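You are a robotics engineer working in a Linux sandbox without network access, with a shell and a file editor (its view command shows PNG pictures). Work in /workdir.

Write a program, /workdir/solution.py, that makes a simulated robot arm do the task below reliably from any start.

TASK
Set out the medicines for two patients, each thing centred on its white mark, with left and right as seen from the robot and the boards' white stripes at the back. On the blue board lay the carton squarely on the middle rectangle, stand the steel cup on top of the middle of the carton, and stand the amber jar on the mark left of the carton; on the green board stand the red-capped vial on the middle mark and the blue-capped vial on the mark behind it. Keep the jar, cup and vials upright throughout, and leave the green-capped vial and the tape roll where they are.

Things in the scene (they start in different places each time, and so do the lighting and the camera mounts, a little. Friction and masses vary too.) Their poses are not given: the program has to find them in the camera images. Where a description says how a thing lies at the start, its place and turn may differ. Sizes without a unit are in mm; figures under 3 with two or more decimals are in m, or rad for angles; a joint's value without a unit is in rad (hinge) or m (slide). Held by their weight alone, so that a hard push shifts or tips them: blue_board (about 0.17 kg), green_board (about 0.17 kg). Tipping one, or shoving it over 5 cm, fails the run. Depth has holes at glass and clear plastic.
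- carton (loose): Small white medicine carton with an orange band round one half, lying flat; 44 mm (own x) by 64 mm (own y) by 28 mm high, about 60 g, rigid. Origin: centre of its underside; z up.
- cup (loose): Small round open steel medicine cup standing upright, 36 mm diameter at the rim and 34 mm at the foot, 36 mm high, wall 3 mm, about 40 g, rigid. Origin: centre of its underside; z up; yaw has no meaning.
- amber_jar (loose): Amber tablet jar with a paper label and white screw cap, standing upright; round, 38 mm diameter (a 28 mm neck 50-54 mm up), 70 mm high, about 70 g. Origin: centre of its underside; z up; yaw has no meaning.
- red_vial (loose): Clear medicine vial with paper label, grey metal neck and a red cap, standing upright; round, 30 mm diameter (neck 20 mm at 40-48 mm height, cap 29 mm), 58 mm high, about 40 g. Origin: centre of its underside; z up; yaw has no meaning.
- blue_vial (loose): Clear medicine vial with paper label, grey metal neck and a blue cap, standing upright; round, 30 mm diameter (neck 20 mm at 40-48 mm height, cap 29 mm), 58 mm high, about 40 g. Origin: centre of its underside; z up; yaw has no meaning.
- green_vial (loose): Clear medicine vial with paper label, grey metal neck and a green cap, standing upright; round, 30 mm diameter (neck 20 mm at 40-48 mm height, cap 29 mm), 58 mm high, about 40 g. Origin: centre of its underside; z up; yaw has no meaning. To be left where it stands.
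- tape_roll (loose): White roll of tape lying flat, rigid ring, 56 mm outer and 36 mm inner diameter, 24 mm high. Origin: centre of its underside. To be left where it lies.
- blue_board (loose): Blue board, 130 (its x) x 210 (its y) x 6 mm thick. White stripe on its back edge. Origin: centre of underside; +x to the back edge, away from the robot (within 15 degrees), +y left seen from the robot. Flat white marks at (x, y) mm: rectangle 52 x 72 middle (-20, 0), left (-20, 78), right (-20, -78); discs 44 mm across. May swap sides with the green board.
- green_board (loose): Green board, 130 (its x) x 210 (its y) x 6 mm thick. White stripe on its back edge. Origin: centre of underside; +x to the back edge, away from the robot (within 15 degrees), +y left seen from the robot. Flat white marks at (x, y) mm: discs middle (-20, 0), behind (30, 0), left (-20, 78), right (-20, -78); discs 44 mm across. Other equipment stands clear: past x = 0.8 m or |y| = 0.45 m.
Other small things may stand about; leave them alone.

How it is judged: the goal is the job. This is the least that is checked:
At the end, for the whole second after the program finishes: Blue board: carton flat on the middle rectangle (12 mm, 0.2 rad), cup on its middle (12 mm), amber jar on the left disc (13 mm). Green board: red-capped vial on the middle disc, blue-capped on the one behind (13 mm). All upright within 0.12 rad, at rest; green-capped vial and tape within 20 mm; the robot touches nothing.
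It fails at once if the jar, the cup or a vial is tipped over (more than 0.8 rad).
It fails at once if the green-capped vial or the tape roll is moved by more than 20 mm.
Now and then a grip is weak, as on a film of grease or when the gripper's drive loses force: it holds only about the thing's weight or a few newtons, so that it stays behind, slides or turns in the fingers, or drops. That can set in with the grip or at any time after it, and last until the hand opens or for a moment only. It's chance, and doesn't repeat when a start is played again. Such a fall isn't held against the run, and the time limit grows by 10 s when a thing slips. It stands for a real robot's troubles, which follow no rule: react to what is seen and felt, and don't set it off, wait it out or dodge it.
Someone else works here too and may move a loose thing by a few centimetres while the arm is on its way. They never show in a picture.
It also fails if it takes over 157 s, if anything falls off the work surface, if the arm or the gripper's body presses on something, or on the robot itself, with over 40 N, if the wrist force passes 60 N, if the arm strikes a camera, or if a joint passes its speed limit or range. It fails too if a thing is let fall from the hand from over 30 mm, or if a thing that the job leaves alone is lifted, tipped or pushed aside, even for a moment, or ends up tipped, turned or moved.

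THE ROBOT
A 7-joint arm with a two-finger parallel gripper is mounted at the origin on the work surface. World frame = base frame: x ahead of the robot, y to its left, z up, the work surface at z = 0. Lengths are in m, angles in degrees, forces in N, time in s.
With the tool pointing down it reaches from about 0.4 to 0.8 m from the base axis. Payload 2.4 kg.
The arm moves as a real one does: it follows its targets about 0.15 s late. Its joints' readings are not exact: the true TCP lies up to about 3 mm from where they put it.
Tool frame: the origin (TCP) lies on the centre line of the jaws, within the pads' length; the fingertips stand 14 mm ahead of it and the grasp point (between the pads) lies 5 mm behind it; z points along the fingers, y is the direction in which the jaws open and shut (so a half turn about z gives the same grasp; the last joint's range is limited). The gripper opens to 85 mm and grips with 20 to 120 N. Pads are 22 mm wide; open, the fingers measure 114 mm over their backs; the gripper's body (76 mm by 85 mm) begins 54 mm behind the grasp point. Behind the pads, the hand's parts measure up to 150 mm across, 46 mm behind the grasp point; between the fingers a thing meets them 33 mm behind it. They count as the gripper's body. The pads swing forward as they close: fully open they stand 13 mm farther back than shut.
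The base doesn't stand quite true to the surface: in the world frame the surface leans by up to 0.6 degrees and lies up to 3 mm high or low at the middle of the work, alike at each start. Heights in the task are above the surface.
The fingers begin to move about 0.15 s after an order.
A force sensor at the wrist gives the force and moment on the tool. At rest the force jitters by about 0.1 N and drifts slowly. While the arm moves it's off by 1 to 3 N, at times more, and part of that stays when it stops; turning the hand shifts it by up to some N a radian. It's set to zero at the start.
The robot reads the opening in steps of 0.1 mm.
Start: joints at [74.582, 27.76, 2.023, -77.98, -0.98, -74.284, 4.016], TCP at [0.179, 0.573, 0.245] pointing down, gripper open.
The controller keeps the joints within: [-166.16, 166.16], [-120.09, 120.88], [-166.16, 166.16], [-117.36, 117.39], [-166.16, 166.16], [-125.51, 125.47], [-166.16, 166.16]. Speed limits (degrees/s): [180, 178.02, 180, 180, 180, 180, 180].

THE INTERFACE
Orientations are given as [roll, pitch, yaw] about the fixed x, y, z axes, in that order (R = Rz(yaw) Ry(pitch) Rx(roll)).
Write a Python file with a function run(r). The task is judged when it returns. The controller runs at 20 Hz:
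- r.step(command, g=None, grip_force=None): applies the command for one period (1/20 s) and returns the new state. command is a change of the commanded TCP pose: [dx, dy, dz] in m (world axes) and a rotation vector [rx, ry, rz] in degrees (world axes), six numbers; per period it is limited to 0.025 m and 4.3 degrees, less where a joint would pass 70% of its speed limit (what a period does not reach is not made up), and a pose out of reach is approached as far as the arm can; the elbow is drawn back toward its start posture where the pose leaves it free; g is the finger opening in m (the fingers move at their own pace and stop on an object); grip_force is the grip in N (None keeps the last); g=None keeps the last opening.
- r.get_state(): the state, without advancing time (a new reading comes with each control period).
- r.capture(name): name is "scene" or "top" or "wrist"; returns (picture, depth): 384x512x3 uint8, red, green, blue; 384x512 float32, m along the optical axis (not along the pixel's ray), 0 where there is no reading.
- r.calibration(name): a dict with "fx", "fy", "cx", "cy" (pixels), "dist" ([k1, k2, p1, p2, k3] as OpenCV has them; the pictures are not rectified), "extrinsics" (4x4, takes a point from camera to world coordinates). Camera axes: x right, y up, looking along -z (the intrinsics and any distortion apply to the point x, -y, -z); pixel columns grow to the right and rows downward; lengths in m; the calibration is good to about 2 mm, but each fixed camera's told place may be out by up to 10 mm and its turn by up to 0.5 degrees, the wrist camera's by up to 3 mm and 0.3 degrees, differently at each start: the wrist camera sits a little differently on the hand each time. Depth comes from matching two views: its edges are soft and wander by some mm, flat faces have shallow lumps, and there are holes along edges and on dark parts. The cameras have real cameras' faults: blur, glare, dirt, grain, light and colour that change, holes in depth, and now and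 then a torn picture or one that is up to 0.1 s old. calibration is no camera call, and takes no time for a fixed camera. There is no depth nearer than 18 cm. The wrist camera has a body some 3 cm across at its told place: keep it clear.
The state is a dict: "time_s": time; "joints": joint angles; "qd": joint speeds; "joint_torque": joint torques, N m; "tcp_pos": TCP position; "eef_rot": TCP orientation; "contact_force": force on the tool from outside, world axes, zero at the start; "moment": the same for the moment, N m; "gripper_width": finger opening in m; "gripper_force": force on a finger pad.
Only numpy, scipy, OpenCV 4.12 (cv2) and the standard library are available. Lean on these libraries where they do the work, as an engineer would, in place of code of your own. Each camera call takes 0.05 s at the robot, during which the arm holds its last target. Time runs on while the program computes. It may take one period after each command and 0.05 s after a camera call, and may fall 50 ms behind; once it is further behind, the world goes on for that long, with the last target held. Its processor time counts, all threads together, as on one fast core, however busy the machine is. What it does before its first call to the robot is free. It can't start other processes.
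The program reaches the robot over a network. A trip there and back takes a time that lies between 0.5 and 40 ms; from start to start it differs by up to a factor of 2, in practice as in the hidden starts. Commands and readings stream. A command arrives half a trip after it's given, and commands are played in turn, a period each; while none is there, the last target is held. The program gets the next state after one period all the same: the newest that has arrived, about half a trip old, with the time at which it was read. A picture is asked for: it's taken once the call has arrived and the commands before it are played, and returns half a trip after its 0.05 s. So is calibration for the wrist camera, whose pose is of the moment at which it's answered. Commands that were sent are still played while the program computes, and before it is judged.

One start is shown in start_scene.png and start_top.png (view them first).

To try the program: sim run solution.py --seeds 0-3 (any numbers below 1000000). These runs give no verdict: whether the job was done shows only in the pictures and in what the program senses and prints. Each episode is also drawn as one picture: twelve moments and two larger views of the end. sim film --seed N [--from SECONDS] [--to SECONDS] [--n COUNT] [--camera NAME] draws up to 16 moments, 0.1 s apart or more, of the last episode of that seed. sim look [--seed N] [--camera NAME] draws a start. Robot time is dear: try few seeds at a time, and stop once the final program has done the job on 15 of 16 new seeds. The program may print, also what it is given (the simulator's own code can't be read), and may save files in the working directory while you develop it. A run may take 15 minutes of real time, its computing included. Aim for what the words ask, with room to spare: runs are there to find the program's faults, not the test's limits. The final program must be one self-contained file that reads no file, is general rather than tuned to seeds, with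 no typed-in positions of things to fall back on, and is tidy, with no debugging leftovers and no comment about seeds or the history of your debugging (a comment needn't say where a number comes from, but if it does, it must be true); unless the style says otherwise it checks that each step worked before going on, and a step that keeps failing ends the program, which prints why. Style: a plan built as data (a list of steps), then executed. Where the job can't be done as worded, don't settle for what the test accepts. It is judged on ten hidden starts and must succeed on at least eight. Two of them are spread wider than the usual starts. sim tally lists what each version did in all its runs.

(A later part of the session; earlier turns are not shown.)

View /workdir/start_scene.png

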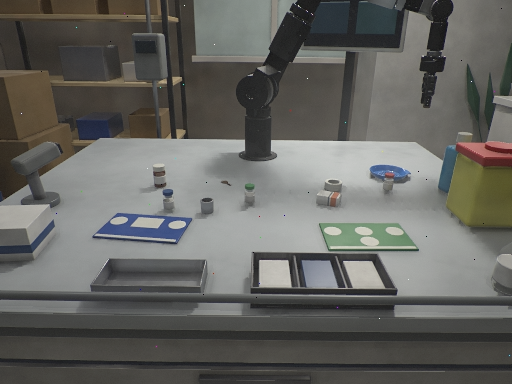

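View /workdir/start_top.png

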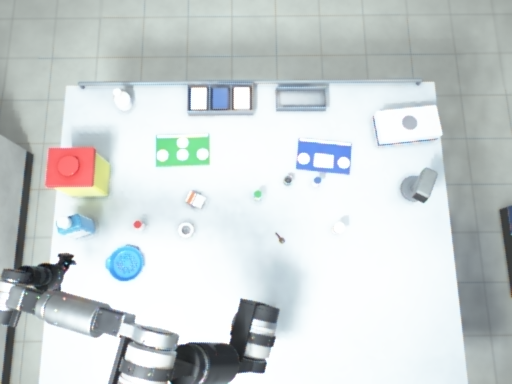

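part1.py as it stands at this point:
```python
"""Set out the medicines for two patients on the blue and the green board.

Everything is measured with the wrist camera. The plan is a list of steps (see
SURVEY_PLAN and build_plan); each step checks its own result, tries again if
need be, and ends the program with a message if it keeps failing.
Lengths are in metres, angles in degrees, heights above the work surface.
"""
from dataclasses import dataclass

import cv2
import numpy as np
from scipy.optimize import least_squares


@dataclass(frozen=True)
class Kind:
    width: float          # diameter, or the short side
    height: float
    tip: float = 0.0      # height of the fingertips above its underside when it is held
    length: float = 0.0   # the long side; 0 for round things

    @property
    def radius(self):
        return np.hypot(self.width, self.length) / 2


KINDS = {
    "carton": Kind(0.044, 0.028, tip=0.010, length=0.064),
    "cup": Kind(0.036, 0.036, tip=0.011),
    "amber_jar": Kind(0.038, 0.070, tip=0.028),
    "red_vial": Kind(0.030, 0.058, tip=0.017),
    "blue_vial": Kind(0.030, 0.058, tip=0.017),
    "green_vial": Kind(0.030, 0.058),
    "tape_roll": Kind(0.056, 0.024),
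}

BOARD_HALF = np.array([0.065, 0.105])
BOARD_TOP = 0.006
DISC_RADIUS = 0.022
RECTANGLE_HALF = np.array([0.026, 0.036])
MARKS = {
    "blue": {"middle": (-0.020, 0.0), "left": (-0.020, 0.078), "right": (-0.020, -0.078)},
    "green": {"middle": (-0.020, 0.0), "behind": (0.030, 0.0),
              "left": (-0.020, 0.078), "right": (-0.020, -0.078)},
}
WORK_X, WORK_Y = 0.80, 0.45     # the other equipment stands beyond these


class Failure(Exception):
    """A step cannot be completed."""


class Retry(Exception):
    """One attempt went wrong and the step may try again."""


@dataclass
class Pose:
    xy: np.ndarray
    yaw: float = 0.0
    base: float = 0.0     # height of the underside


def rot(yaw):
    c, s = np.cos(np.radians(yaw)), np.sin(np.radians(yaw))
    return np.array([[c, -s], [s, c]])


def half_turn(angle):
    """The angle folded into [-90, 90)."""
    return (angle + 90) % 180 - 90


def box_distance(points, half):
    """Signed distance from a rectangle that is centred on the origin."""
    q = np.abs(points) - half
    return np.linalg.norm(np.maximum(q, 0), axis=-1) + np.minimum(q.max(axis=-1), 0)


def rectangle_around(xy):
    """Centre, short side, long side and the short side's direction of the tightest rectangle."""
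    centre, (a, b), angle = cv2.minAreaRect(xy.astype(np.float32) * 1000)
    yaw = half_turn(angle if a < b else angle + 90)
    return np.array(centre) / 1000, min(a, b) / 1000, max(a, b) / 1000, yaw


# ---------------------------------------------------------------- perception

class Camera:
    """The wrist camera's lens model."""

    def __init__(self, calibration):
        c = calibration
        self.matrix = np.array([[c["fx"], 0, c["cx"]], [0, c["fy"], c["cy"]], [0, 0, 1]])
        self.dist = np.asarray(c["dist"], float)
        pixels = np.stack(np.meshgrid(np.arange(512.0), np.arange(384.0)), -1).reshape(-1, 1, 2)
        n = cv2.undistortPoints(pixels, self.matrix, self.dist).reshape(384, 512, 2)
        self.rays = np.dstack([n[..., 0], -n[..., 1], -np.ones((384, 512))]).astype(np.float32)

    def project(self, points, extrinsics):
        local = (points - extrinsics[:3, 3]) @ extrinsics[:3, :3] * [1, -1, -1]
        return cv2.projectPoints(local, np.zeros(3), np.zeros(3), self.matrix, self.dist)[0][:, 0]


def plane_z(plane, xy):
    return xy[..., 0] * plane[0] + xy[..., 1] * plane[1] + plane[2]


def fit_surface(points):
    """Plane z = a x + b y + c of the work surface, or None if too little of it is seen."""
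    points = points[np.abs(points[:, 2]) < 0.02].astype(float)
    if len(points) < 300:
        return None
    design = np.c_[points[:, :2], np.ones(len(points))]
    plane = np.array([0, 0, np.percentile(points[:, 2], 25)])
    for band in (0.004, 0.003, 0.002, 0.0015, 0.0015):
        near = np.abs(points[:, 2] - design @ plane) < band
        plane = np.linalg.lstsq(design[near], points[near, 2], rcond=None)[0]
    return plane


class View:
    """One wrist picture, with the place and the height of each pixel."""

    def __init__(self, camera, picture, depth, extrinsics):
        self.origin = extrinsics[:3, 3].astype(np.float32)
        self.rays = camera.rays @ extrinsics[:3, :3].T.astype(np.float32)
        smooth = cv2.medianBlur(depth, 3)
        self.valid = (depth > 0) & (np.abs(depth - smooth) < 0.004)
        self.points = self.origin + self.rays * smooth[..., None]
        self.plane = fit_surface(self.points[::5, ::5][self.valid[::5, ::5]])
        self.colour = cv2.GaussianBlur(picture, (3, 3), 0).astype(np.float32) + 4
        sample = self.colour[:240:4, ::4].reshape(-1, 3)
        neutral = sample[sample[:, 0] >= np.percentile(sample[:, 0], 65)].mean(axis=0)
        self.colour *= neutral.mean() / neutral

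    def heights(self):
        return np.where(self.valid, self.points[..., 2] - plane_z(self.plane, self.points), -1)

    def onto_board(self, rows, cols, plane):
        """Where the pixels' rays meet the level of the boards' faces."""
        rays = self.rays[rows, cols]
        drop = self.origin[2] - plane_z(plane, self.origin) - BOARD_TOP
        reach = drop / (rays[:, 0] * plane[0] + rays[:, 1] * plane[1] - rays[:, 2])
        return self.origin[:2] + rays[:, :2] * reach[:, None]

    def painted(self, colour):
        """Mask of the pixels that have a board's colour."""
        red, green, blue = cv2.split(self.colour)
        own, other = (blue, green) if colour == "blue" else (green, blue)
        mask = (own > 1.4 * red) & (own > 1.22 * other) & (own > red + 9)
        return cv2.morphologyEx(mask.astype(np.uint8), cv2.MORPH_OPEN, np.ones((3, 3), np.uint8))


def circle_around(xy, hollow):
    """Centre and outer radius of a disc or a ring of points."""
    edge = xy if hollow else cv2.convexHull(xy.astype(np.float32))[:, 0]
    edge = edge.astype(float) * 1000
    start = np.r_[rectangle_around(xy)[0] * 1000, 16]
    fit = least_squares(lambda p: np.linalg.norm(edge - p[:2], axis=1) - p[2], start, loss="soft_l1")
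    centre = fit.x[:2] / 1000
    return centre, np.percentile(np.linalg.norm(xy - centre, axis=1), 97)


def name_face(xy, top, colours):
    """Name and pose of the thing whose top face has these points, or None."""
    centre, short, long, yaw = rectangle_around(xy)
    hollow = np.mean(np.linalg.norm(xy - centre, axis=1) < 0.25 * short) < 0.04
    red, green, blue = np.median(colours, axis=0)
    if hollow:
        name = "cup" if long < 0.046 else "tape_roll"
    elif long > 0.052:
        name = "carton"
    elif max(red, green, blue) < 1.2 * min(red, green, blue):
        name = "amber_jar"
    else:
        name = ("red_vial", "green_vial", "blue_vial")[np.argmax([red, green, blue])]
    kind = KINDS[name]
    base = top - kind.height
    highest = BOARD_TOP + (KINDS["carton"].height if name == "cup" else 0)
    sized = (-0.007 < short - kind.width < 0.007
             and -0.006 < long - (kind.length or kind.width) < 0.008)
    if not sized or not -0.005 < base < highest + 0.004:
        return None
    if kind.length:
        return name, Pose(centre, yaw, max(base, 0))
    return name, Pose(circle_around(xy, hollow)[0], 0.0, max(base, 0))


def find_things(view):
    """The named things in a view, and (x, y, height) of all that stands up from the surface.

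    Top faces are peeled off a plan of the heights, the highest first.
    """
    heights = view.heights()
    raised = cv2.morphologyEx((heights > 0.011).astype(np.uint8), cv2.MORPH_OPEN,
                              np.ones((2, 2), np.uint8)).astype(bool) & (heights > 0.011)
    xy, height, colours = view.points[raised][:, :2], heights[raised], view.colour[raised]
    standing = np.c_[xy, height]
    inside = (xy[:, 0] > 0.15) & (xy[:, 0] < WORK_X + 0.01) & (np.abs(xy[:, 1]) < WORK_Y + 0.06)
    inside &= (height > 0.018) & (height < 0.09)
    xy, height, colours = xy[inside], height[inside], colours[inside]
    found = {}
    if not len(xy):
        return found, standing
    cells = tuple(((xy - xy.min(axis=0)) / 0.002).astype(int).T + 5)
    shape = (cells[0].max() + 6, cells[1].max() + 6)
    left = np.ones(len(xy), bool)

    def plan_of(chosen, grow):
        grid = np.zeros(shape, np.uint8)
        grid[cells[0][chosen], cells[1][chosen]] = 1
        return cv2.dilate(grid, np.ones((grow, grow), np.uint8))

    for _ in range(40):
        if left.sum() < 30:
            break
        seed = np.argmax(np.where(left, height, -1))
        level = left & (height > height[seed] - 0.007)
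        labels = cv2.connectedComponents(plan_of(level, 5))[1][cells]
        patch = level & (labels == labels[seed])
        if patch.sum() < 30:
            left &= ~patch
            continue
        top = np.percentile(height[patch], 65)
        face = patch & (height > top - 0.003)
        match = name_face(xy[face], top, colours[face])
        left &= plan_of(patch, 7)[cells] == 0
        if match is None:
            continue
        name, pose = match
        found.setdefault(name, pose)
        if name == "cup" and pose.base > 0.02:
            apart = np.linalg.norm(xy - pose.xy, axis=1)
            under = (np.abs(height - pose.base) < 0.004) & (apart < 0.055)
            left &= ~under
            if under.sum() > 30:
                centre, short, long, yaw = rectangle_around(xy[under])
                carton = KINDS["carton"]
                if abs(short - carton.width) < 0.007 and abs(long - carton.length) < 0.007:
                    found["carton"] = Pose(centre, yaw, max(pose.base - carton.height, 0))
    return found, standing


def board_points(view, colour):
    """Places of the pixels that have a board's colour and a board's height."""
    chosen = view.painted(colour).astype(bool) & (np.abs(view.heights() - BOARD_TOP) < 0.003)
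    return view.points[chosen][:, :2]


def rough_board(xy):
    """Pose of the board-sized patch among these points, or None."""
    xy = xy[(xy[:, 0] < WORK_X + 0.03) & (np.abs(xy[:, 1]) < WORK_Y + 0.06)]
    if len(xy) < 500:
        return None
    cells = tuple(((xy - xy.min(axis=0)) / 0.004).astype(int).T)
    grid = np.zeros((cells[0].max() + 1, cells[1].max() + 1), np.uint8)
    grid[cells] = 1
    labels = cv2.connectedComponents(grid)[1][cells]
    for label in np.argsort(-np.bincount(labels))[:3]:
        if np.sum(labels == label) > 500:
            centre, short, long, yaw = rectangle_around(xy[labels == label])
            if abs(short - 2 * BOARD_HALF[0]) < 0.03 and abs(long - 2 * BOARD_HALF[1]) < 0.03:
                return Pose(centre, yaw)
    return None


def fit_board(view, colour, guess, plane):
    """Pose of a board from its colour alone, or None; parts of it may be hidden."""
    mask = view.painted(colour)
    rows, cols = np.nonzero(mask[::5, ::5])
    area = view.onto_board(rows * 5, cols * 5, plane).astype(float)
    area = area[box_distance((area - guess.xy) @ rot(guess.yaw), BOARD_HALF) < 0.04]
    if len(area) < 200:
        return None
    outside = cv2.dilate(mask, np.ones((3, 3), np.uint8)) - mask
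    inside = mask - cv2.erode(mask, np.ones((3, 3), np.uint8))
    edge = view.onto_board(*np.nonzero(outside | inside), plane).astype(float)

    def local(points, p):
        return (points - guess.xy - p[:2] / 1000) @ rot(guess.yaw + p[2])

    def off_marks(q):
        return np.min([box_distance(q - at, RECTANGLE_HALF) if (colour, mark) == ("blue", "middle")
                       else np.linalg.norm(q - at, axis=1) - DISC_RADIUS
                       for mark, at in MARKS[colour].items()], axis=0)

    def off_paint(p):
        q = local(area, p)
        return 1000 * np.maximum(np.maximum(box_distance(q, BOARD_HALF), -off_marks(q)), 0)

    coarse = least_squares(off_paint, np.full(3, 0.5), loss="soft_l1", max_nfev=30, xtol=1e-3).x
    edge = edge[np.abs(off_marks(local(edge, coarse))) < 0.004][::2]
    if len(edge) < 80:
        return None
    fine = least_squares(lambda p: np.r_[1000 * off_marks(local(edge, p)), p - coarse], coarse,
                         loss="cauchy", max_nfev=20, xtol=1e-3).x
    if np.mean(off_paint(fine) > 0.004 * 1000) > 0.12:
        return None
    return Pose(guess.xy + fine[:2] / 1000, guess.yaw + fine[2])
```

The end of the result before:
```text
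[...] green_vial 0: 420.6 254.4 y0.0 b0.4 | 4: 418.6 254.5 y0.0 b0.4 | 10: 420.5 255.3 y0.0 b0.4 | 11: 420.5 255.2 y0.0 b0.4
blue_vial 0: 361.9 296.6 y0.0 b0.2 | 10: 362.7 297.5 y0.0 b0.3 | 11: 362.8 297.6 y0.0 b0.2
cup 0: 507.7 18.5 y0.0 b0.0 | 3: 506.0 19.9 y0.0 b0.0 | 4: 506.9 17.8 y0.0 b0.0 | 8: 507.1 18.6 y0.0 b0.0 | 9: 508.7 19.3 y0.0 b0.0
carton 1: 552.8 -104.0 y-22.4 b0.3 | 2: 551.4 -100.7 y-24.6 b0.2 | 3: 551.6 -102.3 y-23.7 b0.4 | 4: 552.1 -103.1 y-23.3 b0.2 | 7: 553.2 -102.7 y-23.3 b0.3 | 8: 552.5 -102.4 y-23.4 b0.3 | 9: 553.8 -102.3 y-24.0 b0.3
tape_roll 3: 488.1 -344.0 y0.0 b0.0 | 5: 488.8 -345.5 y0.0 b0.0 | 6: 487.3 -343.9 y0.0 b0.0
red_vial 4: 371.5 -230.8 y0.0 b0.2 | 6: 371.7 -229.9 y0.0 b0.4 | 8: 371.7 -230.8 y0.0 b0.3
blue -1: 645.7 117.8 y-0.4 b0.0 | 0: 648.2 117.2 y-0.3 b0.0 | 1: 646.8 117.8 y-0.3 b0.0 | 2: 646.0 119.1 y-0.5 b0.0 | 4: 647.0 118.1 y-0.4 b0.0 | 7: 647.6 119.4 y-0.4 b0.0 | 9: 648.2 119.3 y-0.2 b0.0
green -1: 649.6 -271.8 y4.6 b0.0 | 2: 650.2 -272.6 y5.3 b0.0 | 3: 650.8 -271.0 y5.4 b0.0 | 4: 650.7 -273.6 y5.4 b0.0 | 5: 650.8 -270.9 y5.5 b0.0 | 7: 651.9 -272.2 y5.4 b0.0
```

```bash
cd /workdir; python3 - <<'E'
s=open('part1.py').read()
s=s.replace("""from scipy.optimize import least_squares
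""","""from scipy.optimize import least_squares
from scipy.spatial.transform import Rotation
""")
s=s.replace("""    base: float = 0.0     # height of the underside
""","""    base: float = 0.0     # height of the underside
    floor: float = 0.0    # world z of the work surface at this place
""")
s=s.replace("""    return Pose(guess.xy + fine[:2] / 1000, guess.yaw + fine[2])
""","""    xy = guess.xy + fine[:2] / 1000
    return Pose(xy, guess.yaw + fine[2], 0.0, plane_z(plane, xy))
""")
s=s.replace("""max(pose.base - carton.height, 0))
    return found, standing""","""max(pose.base - carton.height, 0))
    for pose in found.values():
        pose.floor = plane_z(view.plane, pose.xy)
    return found, standing""")
s=s.replace("WORK_Y + 0.06)\n    inside &=","WORK_Y + 0.08)\n    inside &=")
open('part1.py','w').write(s)
E
cat > part2.py <<'E'

# ---------------------------------------------------------------------- arm

PERIOD = 0.05
FULL_OPENING = 0.085
GRIP_FORCE = 40.0
INNER_REACH = 0.40
YAW_REACH = 130           # largest turn of the hand away from the arm's own direction
TRAVEL_Z = 0.135          # TCP height at which the empty hand clears everything


def tip_offset(opening):
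    """How far the fingertips stand below the TCP."""
    return 0.014 - 0.013 * (opening / FULL_OPENING) ** 2


def azimuth(xy):
    return np.degrees(np.arctan2(xy[1], xy[0]))


def progress(steps):
    """Shares of a move after each period: even speed with soft ends."""
    steps = int(np.ceil(steps))
    ramp = int(np.clip(steps, 2, 7))
    speed = np.convolve(np.ones(max(steps, 1)), np.hanning(ramp + 2)[1:-1])
    return np.cumsum(speed) / speed.sum()


class Arm:
    """Moves the downward-pointing hand; a target is [x, y, z, yaw]."""

    def __init__(self, robot):
        self.robot = robot
        self.state = robot.get_state()
        self.target = np.r_[self.state["tcp_pos"], self.state["eef_rot"][2]]
        self.opening = FULL_OPENING

    @property
    def width(self):
        return self.state["gripper_width"]

    @property
    def force(self):
        return np.asarray(self.state["contact_force"])

    def send(self, command):
        self.state = self.robot.step(list(command), g=self.opening, grip_force=GRIP_FORCE)

    def step(self, target):
        change = target - self.target
        self.target = np.array(target, float)
        self.send([*change[:3], 0, 0, change[3]])

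    def settle(self):
        for count in range(30):
            before = np.array(self.state["tcp_pos"])
            self.send(np.zeros(6))
            still = np.linalg.norm(self.state["tcp_pos"] - before) < 0.0003
            if count >= 4 and still and np.abs(self.state["qd"]).max() < 1.5:
                return

    def trim(self, tolerance=0.0015):
        """Come to rest, and take out what is left between the target and the pose reached."""
        for _ in range(4):
            self.settle()
            wanted = Rotation.from_euler("xyz", [180, 0, self.target[3]], degrees=True)
            reached = Rotation.from_euler("xyz", self.state["eef_rot"], degrees=True)
            shift = self.target[:3] - self.state["tcp_pos"]
            turn = (wanted * reached.inv()).as_rotvec(degrees=True)
            if np.linalg.norm(shift) < tolerance and np.linalg.norm(turn) < 0.4:
                return
            steps = int(max(np.linalg.norm(shift) / 0.004, np.linalg.norm(turn))) + 1
            for _ in range(steps):
                self.send(np.r_[shift, turn] / steps)
        if np.linalg.norm(shift) > 0.004:
            raise Retry(f"the arm does not reach {np.round(self.target, 3)}")

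    def follow(self, route, speed, turn_speed=65.0, watch=None):
        """Pass through the targets of a route, calling watch after each period."""
        route = np.vstack([self.target, route])
        legs = np.diff(route, axis=0)
        times = np.maximum(np.linalg.norm(legs[:, :3], axis=1) / speed,
                           np.abs(legs[:, 3]) / turn_speed)
        times = np.r_[0, np.cumsum(times + 1e-6)]
        for share in progress(times[-1] / PERIOD):
            self.step(np.array([np.interp(share * times[-1], times, axis) for axis in route.T]))
            if watch:
                watch()

    def travel(self, xy, z, yaw):
        """Move the empty hand above the things, keeping away from the base."""
        if self.target[2] < TRAVEL_Z - 0.03:
            self.vertical(TRAVEL_Z, 0.2)
        route = np.linspace(self.target, [*xy, z, yaw], 20)
        radii = np.linalg.norm(route[:, :2], axis=1)
        least = np.minimum(np.linspace(radii[0], radii[-1], 20), INNER_REACH + 0.02)
        route[:, :2] *= np.maximum(least / radii, 1)[:, None]
        self.follow(route, 0.36)
        self.trim()

    def vertical(self, z, speed, watch=None):
        self.follow([*self.target[:2], z, self.target[3]], speed, watch=watch)

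    def lower(self, z, speed, limit):
        """Go down to z; stop and return True if the hand is pushed up by more than limit."""
        free = self.force[2]
        x, y, start, yaw = self.target
        shares = progress(abs(start - z) / speed / PERIOD)
        for share in np.r_[shares, np.ones(4)]:
            self.step(np.array([x, y, start + share * (z - start), yaw]))
            if self.force[2] - free > limit:
                self.step(np.array([x, y, self.state["tcp_pos"][2], yaw]))
                return True
        return False

    def fingers(self, opening):
        """Open or close, and wait until the fingers have stopped."""
        self.opening = min(opening, FULL_OPENING)
        widths = []
        for _ in range(40):
            self.send(np.zeros(6))
            widths.append(self.width)
            if abs(self.width - self.opening) < 0.0015:
                return
            if len(widths) >= 7 and np.ptp(widths[-3:]) < 0.0003:
                return


# ---------------------------------------------------------------- clearance

def hand_clearance(xy, yaw, tip, opening, obstacles):
    """Least sideways gap between the hand and the obstacles (x, y, radius, height).

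    xy and yaw may be arrays of poses; tip is the height of the fingertips.
    """
    obstacles = obstacles[obstacles[:, 3] > tip - 0.003]
    rise = obstacles[:, 3] - tip
    half_x = np.interp(rise, [0.025, 0.045, 0.065, 0.100, 0.105], [0.014, 0.020, 0.040, 0.043, 0.100])
    half_y = np.interp(rise, [0.025, 0.058], [opening / 2 + 0.016, 0.075])
    offset = obstacles[:, :2] - np.asarray(xy)[..., None, :]
    c, s = np.cos(np.radians(yaw))[..., None], np.sin(np.radians(yaw))[..., None]
    local = np.stack([c * offset[..., 0] + s * offset[..., 1],
                      c * offset[..., 1] - s * offset[..., 0]], axis=-1)
    gaps = box_distance(local, np.c_[half_x, half_y]) - obstacles[:, 2]
    return gaps.min(axis=-1, initial=1.0)


def load_clearance(xy, yaw, base, kind, obstacles):
    """The same for the hand together with a thing held with its underside at base."""
    near = obstacles[obstacles[:, 3] > base - 0.008]
    gaps = np.linalg.norm(near[:, :2] - np.asarray(xy)[..., None, :], axis=-1) - near[:, 2]
    return np.minimum(gaps.min(axis=-1, initial=1.0) - kind.radius,
                      hand_clearance(xy, yaw, base + kind.tip, kind.width, obstacles))


def carry_route(start, goal, base, kind, obstacles):
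    """The best of a family of level curves from start to goal (x, y, yaw), or None."""
    t = np.linspace(0, 1, 50)[:, None]
    line = start + t * (goal - start)
    along = goal[:2] - start[:2]
    across = rot(90) @ along / max(np.linalg.norm(along), 1e-6)
    bends = np.array([0, 0.04, -0.04, 0.09, -0.09, 0.16, -0.16, 0.26, -0.26])
    first, second = (b.reshape(-1, 1, 1) for b in np.meshgrid(bends, bends))
    xy = line[:, :2] + 3 * t * (1 - t) * (first * (1 - t) + second * t) * across
    near = np.linalg.norm(obstacles[:, None, :2] - line[::7, :2], axis=-1).min(axis=1) < 0.3
    gaps = load_clearance(xy, line[:, 2], base, kind, obstacles[near])
    covered = np.cumsum(np.linalg.norm(np.diff(xy, axis=1, prepend=xy[:, :1]), axis=-1), axis=1)
    length = covered[:, -1]
    needed = np.minimum(0.85 * gaps[:, :1] + 0.1 * covered,
                        0.85 * gaps[:, -1:] + 0.1 * (length[:, None] - covered))
    radii = np.linalg.norm(xy, axis=-1)
    usable = ((gaps > np.clip(needed, 0.004, 0.022)).all(axis=1)
              & (radii.min(axis=1) > min(INNER_REACH, radii[0, 0]) - 0.002)
              & (radii.max(axis=1) < max(0.77, radii[0, 0], radii[0, -1]) + 0.002))
    if not usable.any():
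        return None
    cost = length * (1 + 60 * np.maximum(0.05 - gaps, 0).mean(axis=1))
    best = np.argmin(np.where(usable, cost, np.inf))
    return np.c_[xy[best], line[:, 2]]


# ------------------------------------------------------------ the held thing

class GripWatch:
    """Raises Retry when the held thing leaves the fingers, or moves in the wrist picture."""

    def __init__(self, arm, camera, kind, pose):
        self.arm, self.width = arm, arm.width
        self.calls = self.doubts = 0
        picture = arm.robot.capture("wrist")[0]
        extrinsics = np.asarray(arm.robot.calibration("wrist")["extrinsics"])
        if kind.length:
            outline = np.array([[1, 1], [1, -1], [-1, -1], [-1, 1]]) * [kind.width, kind.length] / 2
        else:
            outline = np.array([rot(a)[0] for a in range(0, 360, 20)]) * kind.width / 2
        outline = pose.xy + outline @ rot(pose.yaw).T
        corners = np.vstack([np.c_[outline, np.full(len(outline), pose.floor + pose.base + up)]
                             for up in (0.003, kind.height)])
        hull = cv2.convexHull(camera.project(corners, extrinsics).astype(np.int32))
        mask = cv2.fillConvexPoly(np.zeros(picture.shape[:2], np.uint8), hull, 1)
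        mask[-34:] = 0
        x, y, w, h = cv2.boundingRect(mask)
        self.mask = mask[y:y + h, x:x + w]
        self.template = self.texture(picture[y:y + h, x:x + w])
        self.window = np.s_[y - 30:y + h + 30, x - 30:x + w + 30]

    @staticmethod
    def texture(picture):
        return np.log(cv2.GaussianBlur(picture, (3, 3), 0).astype(np.float32) + 12)

    def __call__(self):
        if abs(self.arm.width - self.width) > 0.004:
            raise Retry("the grip was lost")
        self.calls += 1
        if self.calls % 2 == 0:
            self.arm.robot.capture("wrist")


# ---------------------------------------------------------------------- job

GOALS = {
    "carton": ("blue", "middle"),
    "cup": ("blue", "carton"),
    "amber_jar": ("blue", "left"),
    "blue_vial": ("green", "behind"),
    "red_vial": ("green", "middle"),
}
SURVEY_Z = 0.28
SURVEY_POINTS = [(0.40, 0.29), (0.40, 0.0), (0.40, -0.29), (0.63, -0.22), (0.63, 0.22)]
SPARE_SURVEY_POINTS = [(0.70, 0.0), (0.52, 0.14), (0.50, 0.36), (0.30, 0.36), (0.36, 0.14),
                       (0.36, -0.14), (0.30, -0.36), (0.50, -0.36), (0.52, -0.14)]
CARRY_HEIGHTS = (0.020, 0.050, 0.092)   # of the underside: the lowest with a clear route is used
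ATTEMPTS = 5
CLOSE_ENOUGH = (0.004, 3.0)     # a thing just set down is moved again if it is further off
FINAL_LIMIT = (0.007, 6.0)      # for the last look, which is from further away


class Job:
    def __init__(self, robot):
        self.robot = robot
        self.arm = Arm(robot)
        self.camera = Camera(robot.calibration("wrist"))
        self.mount_error = np.zeros(2)      # of the camera's told place, in the hand's yaw frame
        self.things, self.boards = {}, {}
        self.clutter = np.zeros((0, 3))     # (x, y, height) of whatever has no name

    def say(self, text):
        print(f"{self.arm.state['time_s']:6.1f} s  {text}")

    # seeing

    def picture(self):
        picture, depth = self.robot.capture("wrist")
        extrinsics = np.array(self.robot.calibration("wrist")["extrinsics"], float)
        extrinsics[:2, 3] -= rot(self.arm.target[3]) @ self.mount_error
        return View(self.camera, picture, depth, extrinsics)

    def look(self, held=None):
        """Take a picture and bring the things and the clutter up to date."""
        for _ in range(3):
            view = self.picture()
            if view.plane is not None:
                break
        else:
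            raise Retry("the work surface is not seen")
        found, standing = find_things(view)
        found.pop(held, None)
        self.things.update(found)
        cells, counts = np.unique(np.round(standing / [0.008, 0.008, 0.005]).astype(int)
                                  @ [1, 1000, 1000000], return_index=True, return_counts=True)[1:]
        clutter = np.vstack([self.clutter, standing[cells[counts >= 4]]])
        clutter = clutter[np.argsort(-clutter[:, 2])]
        clutter = clutter[np.unique(np.round(clutter[:, :2] / 0.012), axis=0, return_index=True)[1]]
        for name, pose in self.things.items():
            apart = np.linalg.norm(clutter[:, :2] - pose.xy, axis=1)
            clutter = clutter[apart > KINDS[name].radius + 0.012]
        self.clutter = clutter
        return view, found

    def refit_board(self, view, colour, plane):
        pose = fit_board(view, colour, self.boards[colour], plane)
        if pose:
            self.boards[colour] = pose
            self.board_planes[colour] = plane
        return pose

    def obstacles(self, *left_out):
        discs = [np.c_[self.clutter[:, :2], np.full(len(self.clutter), 0.008), self.clutter[:, 2]]]
        for name, pose in self.things.items():
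            kind = KINDS[name]
            if name in left_out:
                continue
            if kind.length:
                centres = np.array([(x, y) for x in (-0.013, 0.013) for y in (-0.023, 0, 0.023)])
                radius = 0.012
            else:
                centres, radius = np.zeros((1, 2)), kind.radius
            discs += [[[*(pose.xy + rot(pose.yaw) @ c), radius, pose.base + kind.height]]
                      for c in centres]
        return np.vstack(discs)

    def destination(self, goal):
        colour, mark = goal
        if mark == "carton":
            carton = self.things["carton"]
            return Pose(carton.xy, carton.yaw, carton.base + KINDS["carton"].height, carton.floor)
        board = self.boards[colour]
        xy = board.xy + rot(board.yaw) @ MARKS[colour][mark]
        return Pose(xy, board.yaw, BOARD_TOP, plane_z(self.board_planes[colour], xy))

    def error(self, name, goal):
        pose, wanted = self.things[name], self.destination(goal)
        turn = abs(half_turn(pose.yaw - wanted.yaw)) if KINDS[name].length else 0.0
        return np.linalg.norm(pose.xy - wanted.xy), turn

    def in_place(self, name, goal, limits):
        level = abs(self.things[name].base - self.destination(goal).base) < 0.005
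        return level and all(e < limit for e, limit in zip(self.error(name, goal), limits))

    def hover(self, name, yaw):
        """Bring the open hand over a thing and measure it until two pictures agree."""
        self.arm.opening = FULL_OPENING
        shifts = [(0, 0), (-0.035, 0), (0.02, 0.06), (0.02, -0.06)]
        before = None
        for _ in range(10):
            pose = self.things[name]
            xy = pose.xy + rot(yaw) @ shifts[0]
            z = pose.floor + max(pose.base + KINDS[name].height + 0.066, 0.112)
            if (np.linalg.norm(self.arm.target[:3] - [*xy, z]) > 0.012
                    or abs(self.arm.target[3] - yaw) > 1):
                self.arm.travel(xy, z, yaw)
            view, found = self.look()
            if name in found:
                if before is not None and np.linalg.norm(found[name].xy - before) < 0.002:
                    return view
                before = found[name].xy
            elif len(shifts) > 1:
                shifts.pop(0)
            else:
                break
        self.search(name)
        raise Retry(f"the {name} was not where it was last seen")

    def search(self, name):
        points = sorted(SURVEY_POINTS + SPARE_SURVEY_POINTS,
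                        key=lambda p: np.linalg.norm(self.things[name].xy - p))
        for xy in points[:8]:
            self.arm.travel(xy, SURVEY_Z, 0)
            if name in self.look()[1]:
                return
        raise Failure(f"the {name} is not to be seen standing anywhere near")

    # choosing how to hold

    def hand_yaws(self, name, pose):
        if KINDS[name].length:
            yaws = pose.yaw + np.array([-270, -90, 90, 270])
        else:
            yaws = np.arange(-180, 181, 10.0)
        return yaws[np.abs(yaws - azimuth(pose.xy)) < YAW_REACH]

    def best_hold(self, name, pose, obstacles, preferred_yaw, play):
        """Hand yaw and clearance for holding a thing at a pose, with play between the pads."""
        kind = KINDS[name]
        yaws = self.hand_yaws(name, pose)
        gaps = hand_clearance(pose.xy, yaws, pose.base + kind.tip, kind.width + play, obstacles)
        best = np.argmax(np.minimum(gaps, 0.025) - 0.00005 * np.abs(yaws - preferred_yaw))
        return yaws[best], gaps[best]

    def best_grasp(self, name, obstacles, preferred_yaw):
        """Hand yaw, opening and clearance for picking a thing up."""
        for play in (0.030, 0.020, 0.012):
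            yaw, gap = self.best_hold(name, self.things[name], obstacles, preferred_yaw, play)
            if gap > play / 2:
                break
        return yaw, KINDS[name].width + play, gap

    # handling

    def grasp(self, name, opening):
        """Close on the thing below the hand; returns the TCP's height above its underside."""
        arm, kind, pose = self.arm, KINDS[name], self.things[name]
        hold = kind.tip + tip_offset(kind.width)
        yaw = arm.target[3]
        if kind.length:
            yaw += half_turn(pose.yaw + 90 - yaw)
        arm.opening = opening
        arm.follow([*pose.xy, arm.target[2], yaw], 0.1)
        arm.trim(0.001)
        if arm.lower(pose.floor + pose.base + hold, 0.09, 7.0):
            raise Retry(f"the hand met something on its way down to the {name}")
        arm.fingers(0.0)
        if abs(arm.width - kind.width) > 0.004:
            raise Retry(f"the fingers closed to {arm.width * 1000:.0f} mm, not on the {name}")
        return arm.state["tcp_pos"][2] - pose.floor - pose.base

    def plan_carry(self, name, goal, yaw):
        """Carrying height and route to where the destination is measured afresh."""
        kind, pose, wanted = KINDS[name], self.things[name], self.destination(goal)
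        obstacles = self.obstacles(name)
        end_yaw, gap = self.best_hold(name, wanted, obstacles, yaw, 0.016)
        if gap < 0.002:
            raise Failure(f"there is no room for the fingers where the {name} belongs")
        end = wanted.xy - rot(end_yaw) @ [0.045 if goal[1] == "carton" else 0, 0]
        for base in CARRY_HEIGHTS:
            if base > max(pose.base, wanted.base) + 0.008:
                route = carry_route(np.r_[pose.xy, yaw], np.r_[end, end_yaw], base, kind, obstacles)
                if route is not None:
                    return base, route
        raise Failure(f"there is no clear way to carry the {name}")

    def aim(self, name, goal, hold, watch):
        """Measure the destination again and bring the held thing over it."""
        arm, (colour, mark) = self.arm, goal
        if mark == "carton":
            floor = self.things["carton"].floor
            arm.vertical(max(arm.target[2], floor + 0.082 + hold), 0.12, watch)
        for _ in range(3):
            arm.trim()
            if mark != "carton":
                self.refit_board(self.picture(), colour, self.board_planes[colour])
            elif "carton" not in self.look(held=name)[1] and "carton" not in self.look(held=name)[1]:
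                raise Retry("the carton is not seen where it was laid")
            wanted, yaw = self.destination(goal), arm.target[3]
            if KINDS[name].length:
                yaw += half_turn(wanted.yaw + 90 - yaw)
            shift = np.linalg.norm(wanted.xy - arm.target[:2])
            arm.follow([*wanted.xy, arm.target[2], yaw], 0.12, watch=watch)
            if mark == "carton" or shift < 0.008:
                break
        arm.vertical(wanted.floor + wanted.base + hold + 0.008, 0.10, watch)
        arm.trim(0.001)
        watch()
        return wanted

    def set_down(self, name, place, hold):
        """Lower the held thing until the surface is felt."""
        arm = self.arm
        z = place.floor + place.base + hold
        if not arm.lower(z - 0.005, 0.012, 2.5):
            self.say(f"the {name} was not felt to touch down")
        yaw = arm.target[3] - 90 if KINDS[name].length else 0.0
        self.things[name] = Pose(arm.target[:2].copy(), half_turn(yaw), place.base, place.floor)

    def let_go(self, name):
        arm = self.arm
        arm.fingers(max(KINDS[name].width + 0.016, arm.width))
        arm.vertical(self.things[name].floor + TRAVEL_Z, 0.16)

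    def free_place(self, name):
        """The nearest level and empty place for the held thing."""
        kind, here = KINDS[name], self.arm.target
        offsets = np.array([rot(a)[0] * d for d in np.arange(0, 0.12, 0.008) for a in range(0, 360, 30)])
        xy, base = here[:2] + offsets, np.zeros(len(offsets))
        yaws, obstacles = np.full(len(xy), here[3]), self.obstacles(name)
        good = (load_clearance(xy, yaws, 0.0, kind, obstacles) > 0.010) & \
               (np.linalg.norm(xy, axis=1) > INNER_REACH - 0.01)
        for board in self.boards.values():
            edge = box_distance((xy - board.xy) @ rot(board.yaw), BOARD_HALF)
            good &= np.abs(edge) > kind.radius + 0.003
            base[edge < 0] = BOARD_TOP
        best = np.argmax(good)
        return Pose(xy[best], 0.0, base[best], self.things[name].floor)

    def recover(self, name, hold):
        """After a slip: put down what is still in the fingers, so that it can be taken afresh."""
        arm = self.arm
        arm.settle()
        if arm.width > KINDS[name].width / 2:
            place = self.free_place(name)
            arm.follow([*place.xy, *arm.target[2:]], 0.08)
            arm.settle()
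            self.set_down(name, place, hold)
        else:
            self.things[name].xy = arm.target[:2].copy()
            arm.vertical(arm.target[2] + 0.03, 0.1)

    def transfer(self, name, goal, opening):
        arm, kind, pose = self.arm, KINDS[name], self.things[name]
        base, route = self.plan_carry(name, goal, arm.target[3])
        try:
            hold = self.grasp(name, opening)
            watch = GripWatch(arm, self.camera, kind, pose)
            try:
                floors = np.linspace(pose.floor, self.destination(goal).floor, len(route))
                arm.vertical(pose.floor + base + hold, 0.08, watch)
                arm.follow(np.c_[route[:, :2], floors + base + hold, route[:, 2]], 0.26, watch=watch)
                self.set_down(name, self.aim(name, goal, hold, watch), hold)
            except Retry:
                self.recover(name, hold)
                raise
        finally:
            self.let_go(name)

    # the steps of the plan

    def survey(self):
        """Find the two boards and all the things that are to be set out."""
        views, rough = [], {}
        for count, xy in enumerate(SURVEY_POINTS + SPARE_SURVEY_POINTS, 1):
            self.arm.travel(xy, SURVEY_Z, 0)
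            views.append(self.look()[0])
            if count < len(SURVEY_POINTS):
                continue
            rough = {c: rough_board(np.vstack([board_points(v, c) for v in views])) for c in MARKS}
            missing = [f"{c} board" for c in MARKS if rough[c] is None]
            missing += [name for name in GOALS if name not in self.things]
            if not missing:
                break
        else:
            raise Failure("not found: " + ", ".join(missing))
        self.boards, self.board_planes = rough, {}
        for colour, board in rough.items():
            for view in sorted(views, key=lambda v: np.linalg.norm(v.origin[:2] - board.xy)):
                if self.refit_board(view, colour, view.plane):
                    break
            else:
                raise Failure(f"the marks of the {colour} board cannot be made out")

    def calibrate(self):
        """Measure the camera's sideways mounting error from two looks at one board."""
        colour = min(MARKS, key=lambda c: np.linalg.norm(self.boards[c].xy - self.arm.target[:2]))
        xy = self.destination((colour, "middle")).xy
        yaws = [azimuth(xy) - 50, azimuth(xy) + 50]
        for _ in range(2):
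            seen = []
            for yaw in yaws:
                self.arm.travel(xy, TRAVEL_Z, yaw)
                view = self.look()[0]
                seen.append(self.refit_board(view, colour, view.plane))
            if all(seen):
                error = np.linalg.solve(rot(yaws[0]) - rot(yaws[1]), seen[0].xy - seen[1].xy)
                if np.linalg.norm(error) < 0.008:
                    self.mount_error = error
                    for pose in [*self.things.values(), *self.boards.values()]:
                        pose.xy = pose.xy - error
                    seen[1].xy += error - rot(yaws[1]) @ error
                    self.say(f"camera offset {np.round(error * 1000, 1)} mm")
                    return
            yaws.reverse()
        raise Failure("two looks at the same board do not agree")

    def set_out(self, name, goal):
        """Move a thing until it is seen to be in its place."""
        arm, tries = self.arm, 0
        for _ in range(3 * ATTEMPTS):
            try:
                if self.in_place(name, goal, FINAL_LIMIT):
                    view = self.hover(name, arm.target[3])
                    self.refit_board(view, goal[0], view.plane)
                    if self.in_place(name, goal, CLOSE_ENOUGH if tries < 2 else FINAL_LIMIT):
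                        off, turn = self.error(name, goal)
                        self.say(f"{name} is in place, {off * 1000:.1f} mm and {turn:.1f} deg off")
                        return
                if tries == ATTEMPTS:
                    break
                yaw = self.best_grasp(name, self.obstacles(name), arm.target[3])[0]
                self.hover(name, yaw)
                better, opening, gap = self.best_grasp(name, self.obstacles(name), yaw)
                if abs(better - yaw) > 5:
                    continue
                if gap < 0.001:
                    raise Failure(f"there is no room for the fingers beside the {name}")
                tries += 1
                self.say(f"moving the {name}, clearance {gap * 1000:.0f} mm")
                self.transfer(name, goal, opening)
            except Retry as trouble:
                self.say(f"{name}: {trouble}")
        raise Failure(f"the {name} could not be set out")

    def inspect(self):
        """Look over both boards; returns the names of the things that are not in place."""
        wrong = []
        for colour in sorted(MARKS, key=lambda c: np.linalg.norm(self.boards[c].xy - self.arm.target[:2])):
            unseen = {name for name, goal in GOALS.items() if goal[0] == colour}
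            for offset in [(-0.065, 0.030), (-0.045, 0.060), (-0.085, 0.0)]:
                board = self.boards[colour]
                self.arm.travel(board.xy + rot(board.yaw) @ offset, 0.19, board.yaw)
                view, found = self.look()
                self.refit_board(view, colour, view.plane)
                unseen -= set(found)
                if not unseen:
                    break
            wrong += [name for name, goal in GOALS.items() if goal[0] == colour
                      and (name in unseen or not self.in_place(name, goal, FINAL_LIMIT))]
        return wrong

    def check(self):
        """Look at the finished boards and put right what has shifted."""
        for _ in range(3):
            wrong = self.inspect()
            if not wrong:
                self.say("all in place: " + ", ".join(
                    f"{name} {self.error(name, goal)[0] * 1000:.1f} mm" for name, goal in GOALS.items()))
                return
            self.say("out of place: " + ", ".join(wrong))
            self.execute(repair_plan(self, wrong))
        raise Failure("still out of place: " + ", ".join(wrong))

    def execute(self, plan):
        for action, *arguments in plan:
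            getattr(self, action)(*arguments)


# --------------------------------------------------------------------- plans

SURVEY_PLAN = [("survey",), ("calibrate",)]


def build_plan(job):
    """One step for each thing; a thing that is hemmed in waits until its neighbours are gone."""
    order = []
    while len(order) < len(GOALS):
        ready = [n for n in GOALS if n not in order and (n != "cup" or "carton" in order)]
        order.append(max(ready, key=lambda n: min(job.best_grasp(n, job.obstacles(n, *order), 0)[2], 0.015)))
    return [("set_out", name, GOALS[name]) for name in order] + [("check",)]


def repair_plan(job, wrong):
    """Steps that put things right; the cup waits on the spare mark while the carton is moved."""
    plan = []
    if "carton" in wrong and not job.in_place("carton", GOALS["carton"], FINAL_LIMIT):
        plan.append(("set_out", "cup", ("blue", "right")))
        wrong = wrong + ["cup"]
    return plan + [("set_out", name, goal) for name, goal in GOALS.items() if name in wrong]


def run(r):
    job = Job(r)
    try:
        job.execute(SURVEY_PLAN)
        job.execute(build_plan(job))
    except (Failure, Retry) as failure:
        job.say(f"stopped: {failure}")
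E
cat > rec.py <<'E'


_run = run
def run(r):
    import pickle, time, traceback
    class P:
        def __init__(s): s.log=[]; s.caps=[]; s.st=r.get_state()
        def step(s,c,g=None,grip_force=None):
            s.st=r.step(c,g=g,grip_force=grip_force); s.log.append((s.st,list(c),g)); return s.st
        def get_state(s): return r.get_state()
        def capture(s,n):
            im,d=r.capture(n); s.caps.append(dict(im=im,d=d,s=s.st,c=None,i=len(s.log))); return im,d
        def calibration(s,n):
            c=r.calibration(n)
            if s.caps: s.caps[-1]['c']=c
            return c
    p=P()
    try: _run(p)
    except Exception: print(traceback.format_exc())
    for c in p.caps:
        if c['c'] is None: c['d']=None
    f='/workdir/data/r%d.pkl'%(time.time()*100%1e7)
    pickle.dump((p.log,p.caps),open(f,'wb')); print(f)
E
cat part1.py part2.py > solution.py; cat solution.py rec.py > dev.py; time sim run dev.py --seeds 1-2
```

```text
seed 1: stopped at 95.15 s: the program stopped with an error, or used up its computing time (95.15 s, 0.17 s of it while the program computed)
  peaks (forces smoothed over 0.04 s; joint_speed as a share of its limit): {'wrist_N': 18.49, 'joint_speed': 0.34}
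  printed:
    Traceback (most recent call last):
      File "/workdir/dev.py", line 963, in run
        pickle.dump((p.log,p.caps),open(f,'wb')); print(f)
        ~~~~~~~~~~~^^^^^^^^^^^^^^^^^^^^^^^^^^^^^
    OSError: [Errno 27] File too large
      18.3 s  camera offset [-1.5  1.7] mm
      21.1 s  moving the carton, clearance 64 mm
      35.0 s  carton is in place, 0.7 mm and 0.3 deg off
      36.7 s  moving the cup, clearance 22 mm
      49.5 s  cup is in place, 0.9 mm and 0.0 deg off
      51.2 s  moving the amber_jar, clearance 39 mm
      60.4 s  amber_jar is in place, 1.0 mm and 0.0 deg off
      61.9 s  moving the red_vial, clearance 119 mm
      72.8 s  the red_vial was not felt to touch down
      74.1 s  red_vial is in place, 0.8 mm and 0.0 deg off
      76.1 s  moving the blue_vial, clearance 7 mm
      91.5 s  blue_vial is in place, 1.7 mm and 0.0 deg off
      95.1 s  all in place: carton 0.9 mm, cup 2.6 mm, amber_jar 0.7 mm, blue_vial 1.1 mm, red_vial 1.4 mm
seed 2: stopped at 83.49 s: the program stopped with an error, or used up its computing time (83.49 s, 0.21 s of it while the program computed)
  peaks (forces smoothed over 0.04 s; joint_speed as a share of its limit): {'wrist_N': 13.9, 'joint_speed': 0.33}; upsets: ['carton was moved 19 mm at 18.8 s']
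  printed:
    Traceback (most recent call last):
      File "/workdir/dev.py", line 963, in run
        pickle.dump((p.log,p.caps),open(f,'wb')); print(f)
        ~~~~~~~~~~~^^^^^^^^^^^^^^^^^^^^^^^^^^^^^
    OSError: [Errno 27] File too large
      17.6 s  camera offset [-2.1 -1.6] mm
      20.8 s  moving the carton, clearance 79 mm
      30.4 s  carton is in place, 0.4 mm and 0.5 deg off
      31.4 s  moving the cup, clearance 27 mm
      43.2 s  cup is in place, 0.6 mm and 0.0 deg off
      44.4 s  moving the amber_jar, clearance 99 mm
      53.9 s  amber_jar is in place, 0.6 mm and 0.0 deg off
      56.0 s  moving the blue_vial, clearance 106 mm
      64.7 s  blue_vial is in place, 0.5 mm and 0.0 deg off
      66.7 s  moving the red_vial, clearance 38 mm
      79.3 s  red_vial is in place, 1.9 mm and 0.0 deg off
      83.4 s  all in place: carton 1.5 mm, cup 1.1 mm, amber_jar 1.4 mm, blue_vial 0.7 mm, red_vial 1.6 mm
seed 1 drawn, picture: /workdir/pics/film_7_1.png
seed 2 drawn, picture: /workdir/pics/film_7_2.png
2 run

real	2m47.874s
user	0m0.028s
sys	0m0.004s
```

View /workdir/pics/film_7_1.png

```bash
cd /workdir; wc -l part*.py; ls -la data; df -h . | tail -1
```

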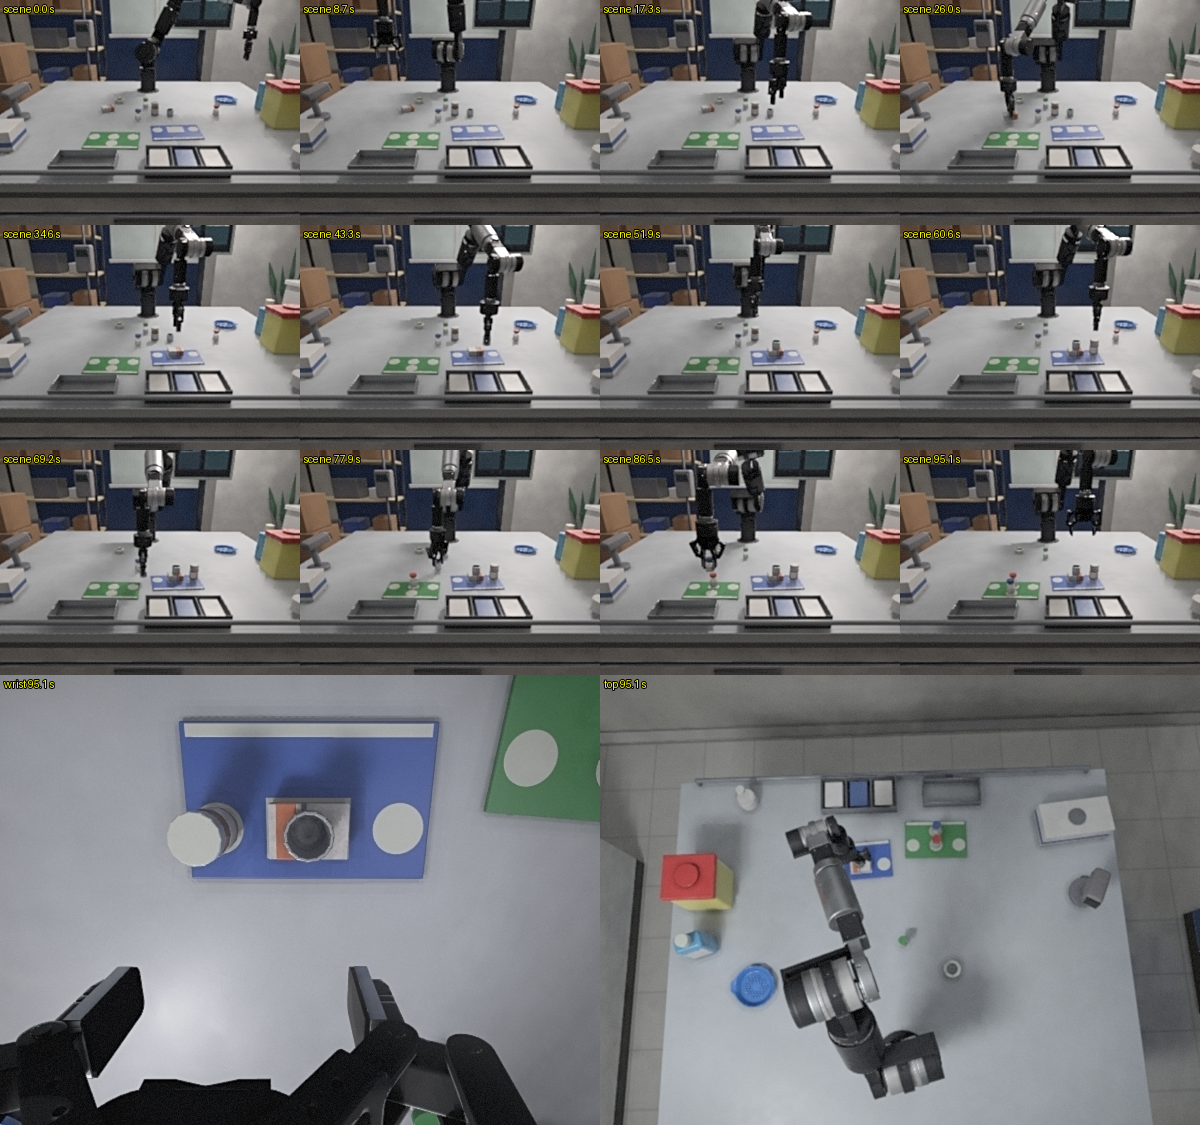

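```text
  306 part1.py
  634 part2.py
  940 total
total 209100
drwxr-xr-x 2 agent agent     4096 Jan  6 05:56 .
drwxr-xr-x 4 agent agent     4096 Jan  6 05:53 ..
-rw-r--r-- 1 agent agent  4130774 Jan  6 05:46 p0.pkl
-rw-r--r-- 1 agent agent 67108864 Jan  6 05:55 r1494756.pkl
-rw-r--r-- 1 agent agent 67108864 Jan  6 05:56 r1497364.pkl
-rw-r--r-- 1 agent agent 17903679 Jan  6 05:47 s214459195.pkl
-rw-r--r-- 1 agent agent 19280859 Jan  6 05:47 s214460798.pkl
-rw-r--r-- 1 agent agent 19280859 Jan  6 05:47 s214461708.pkl
-rw-r--r-- 1 agent agent 19280859 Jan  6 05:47 s214462137.pkl
/dev/vda        252G  1.9G   80G   3% /
```

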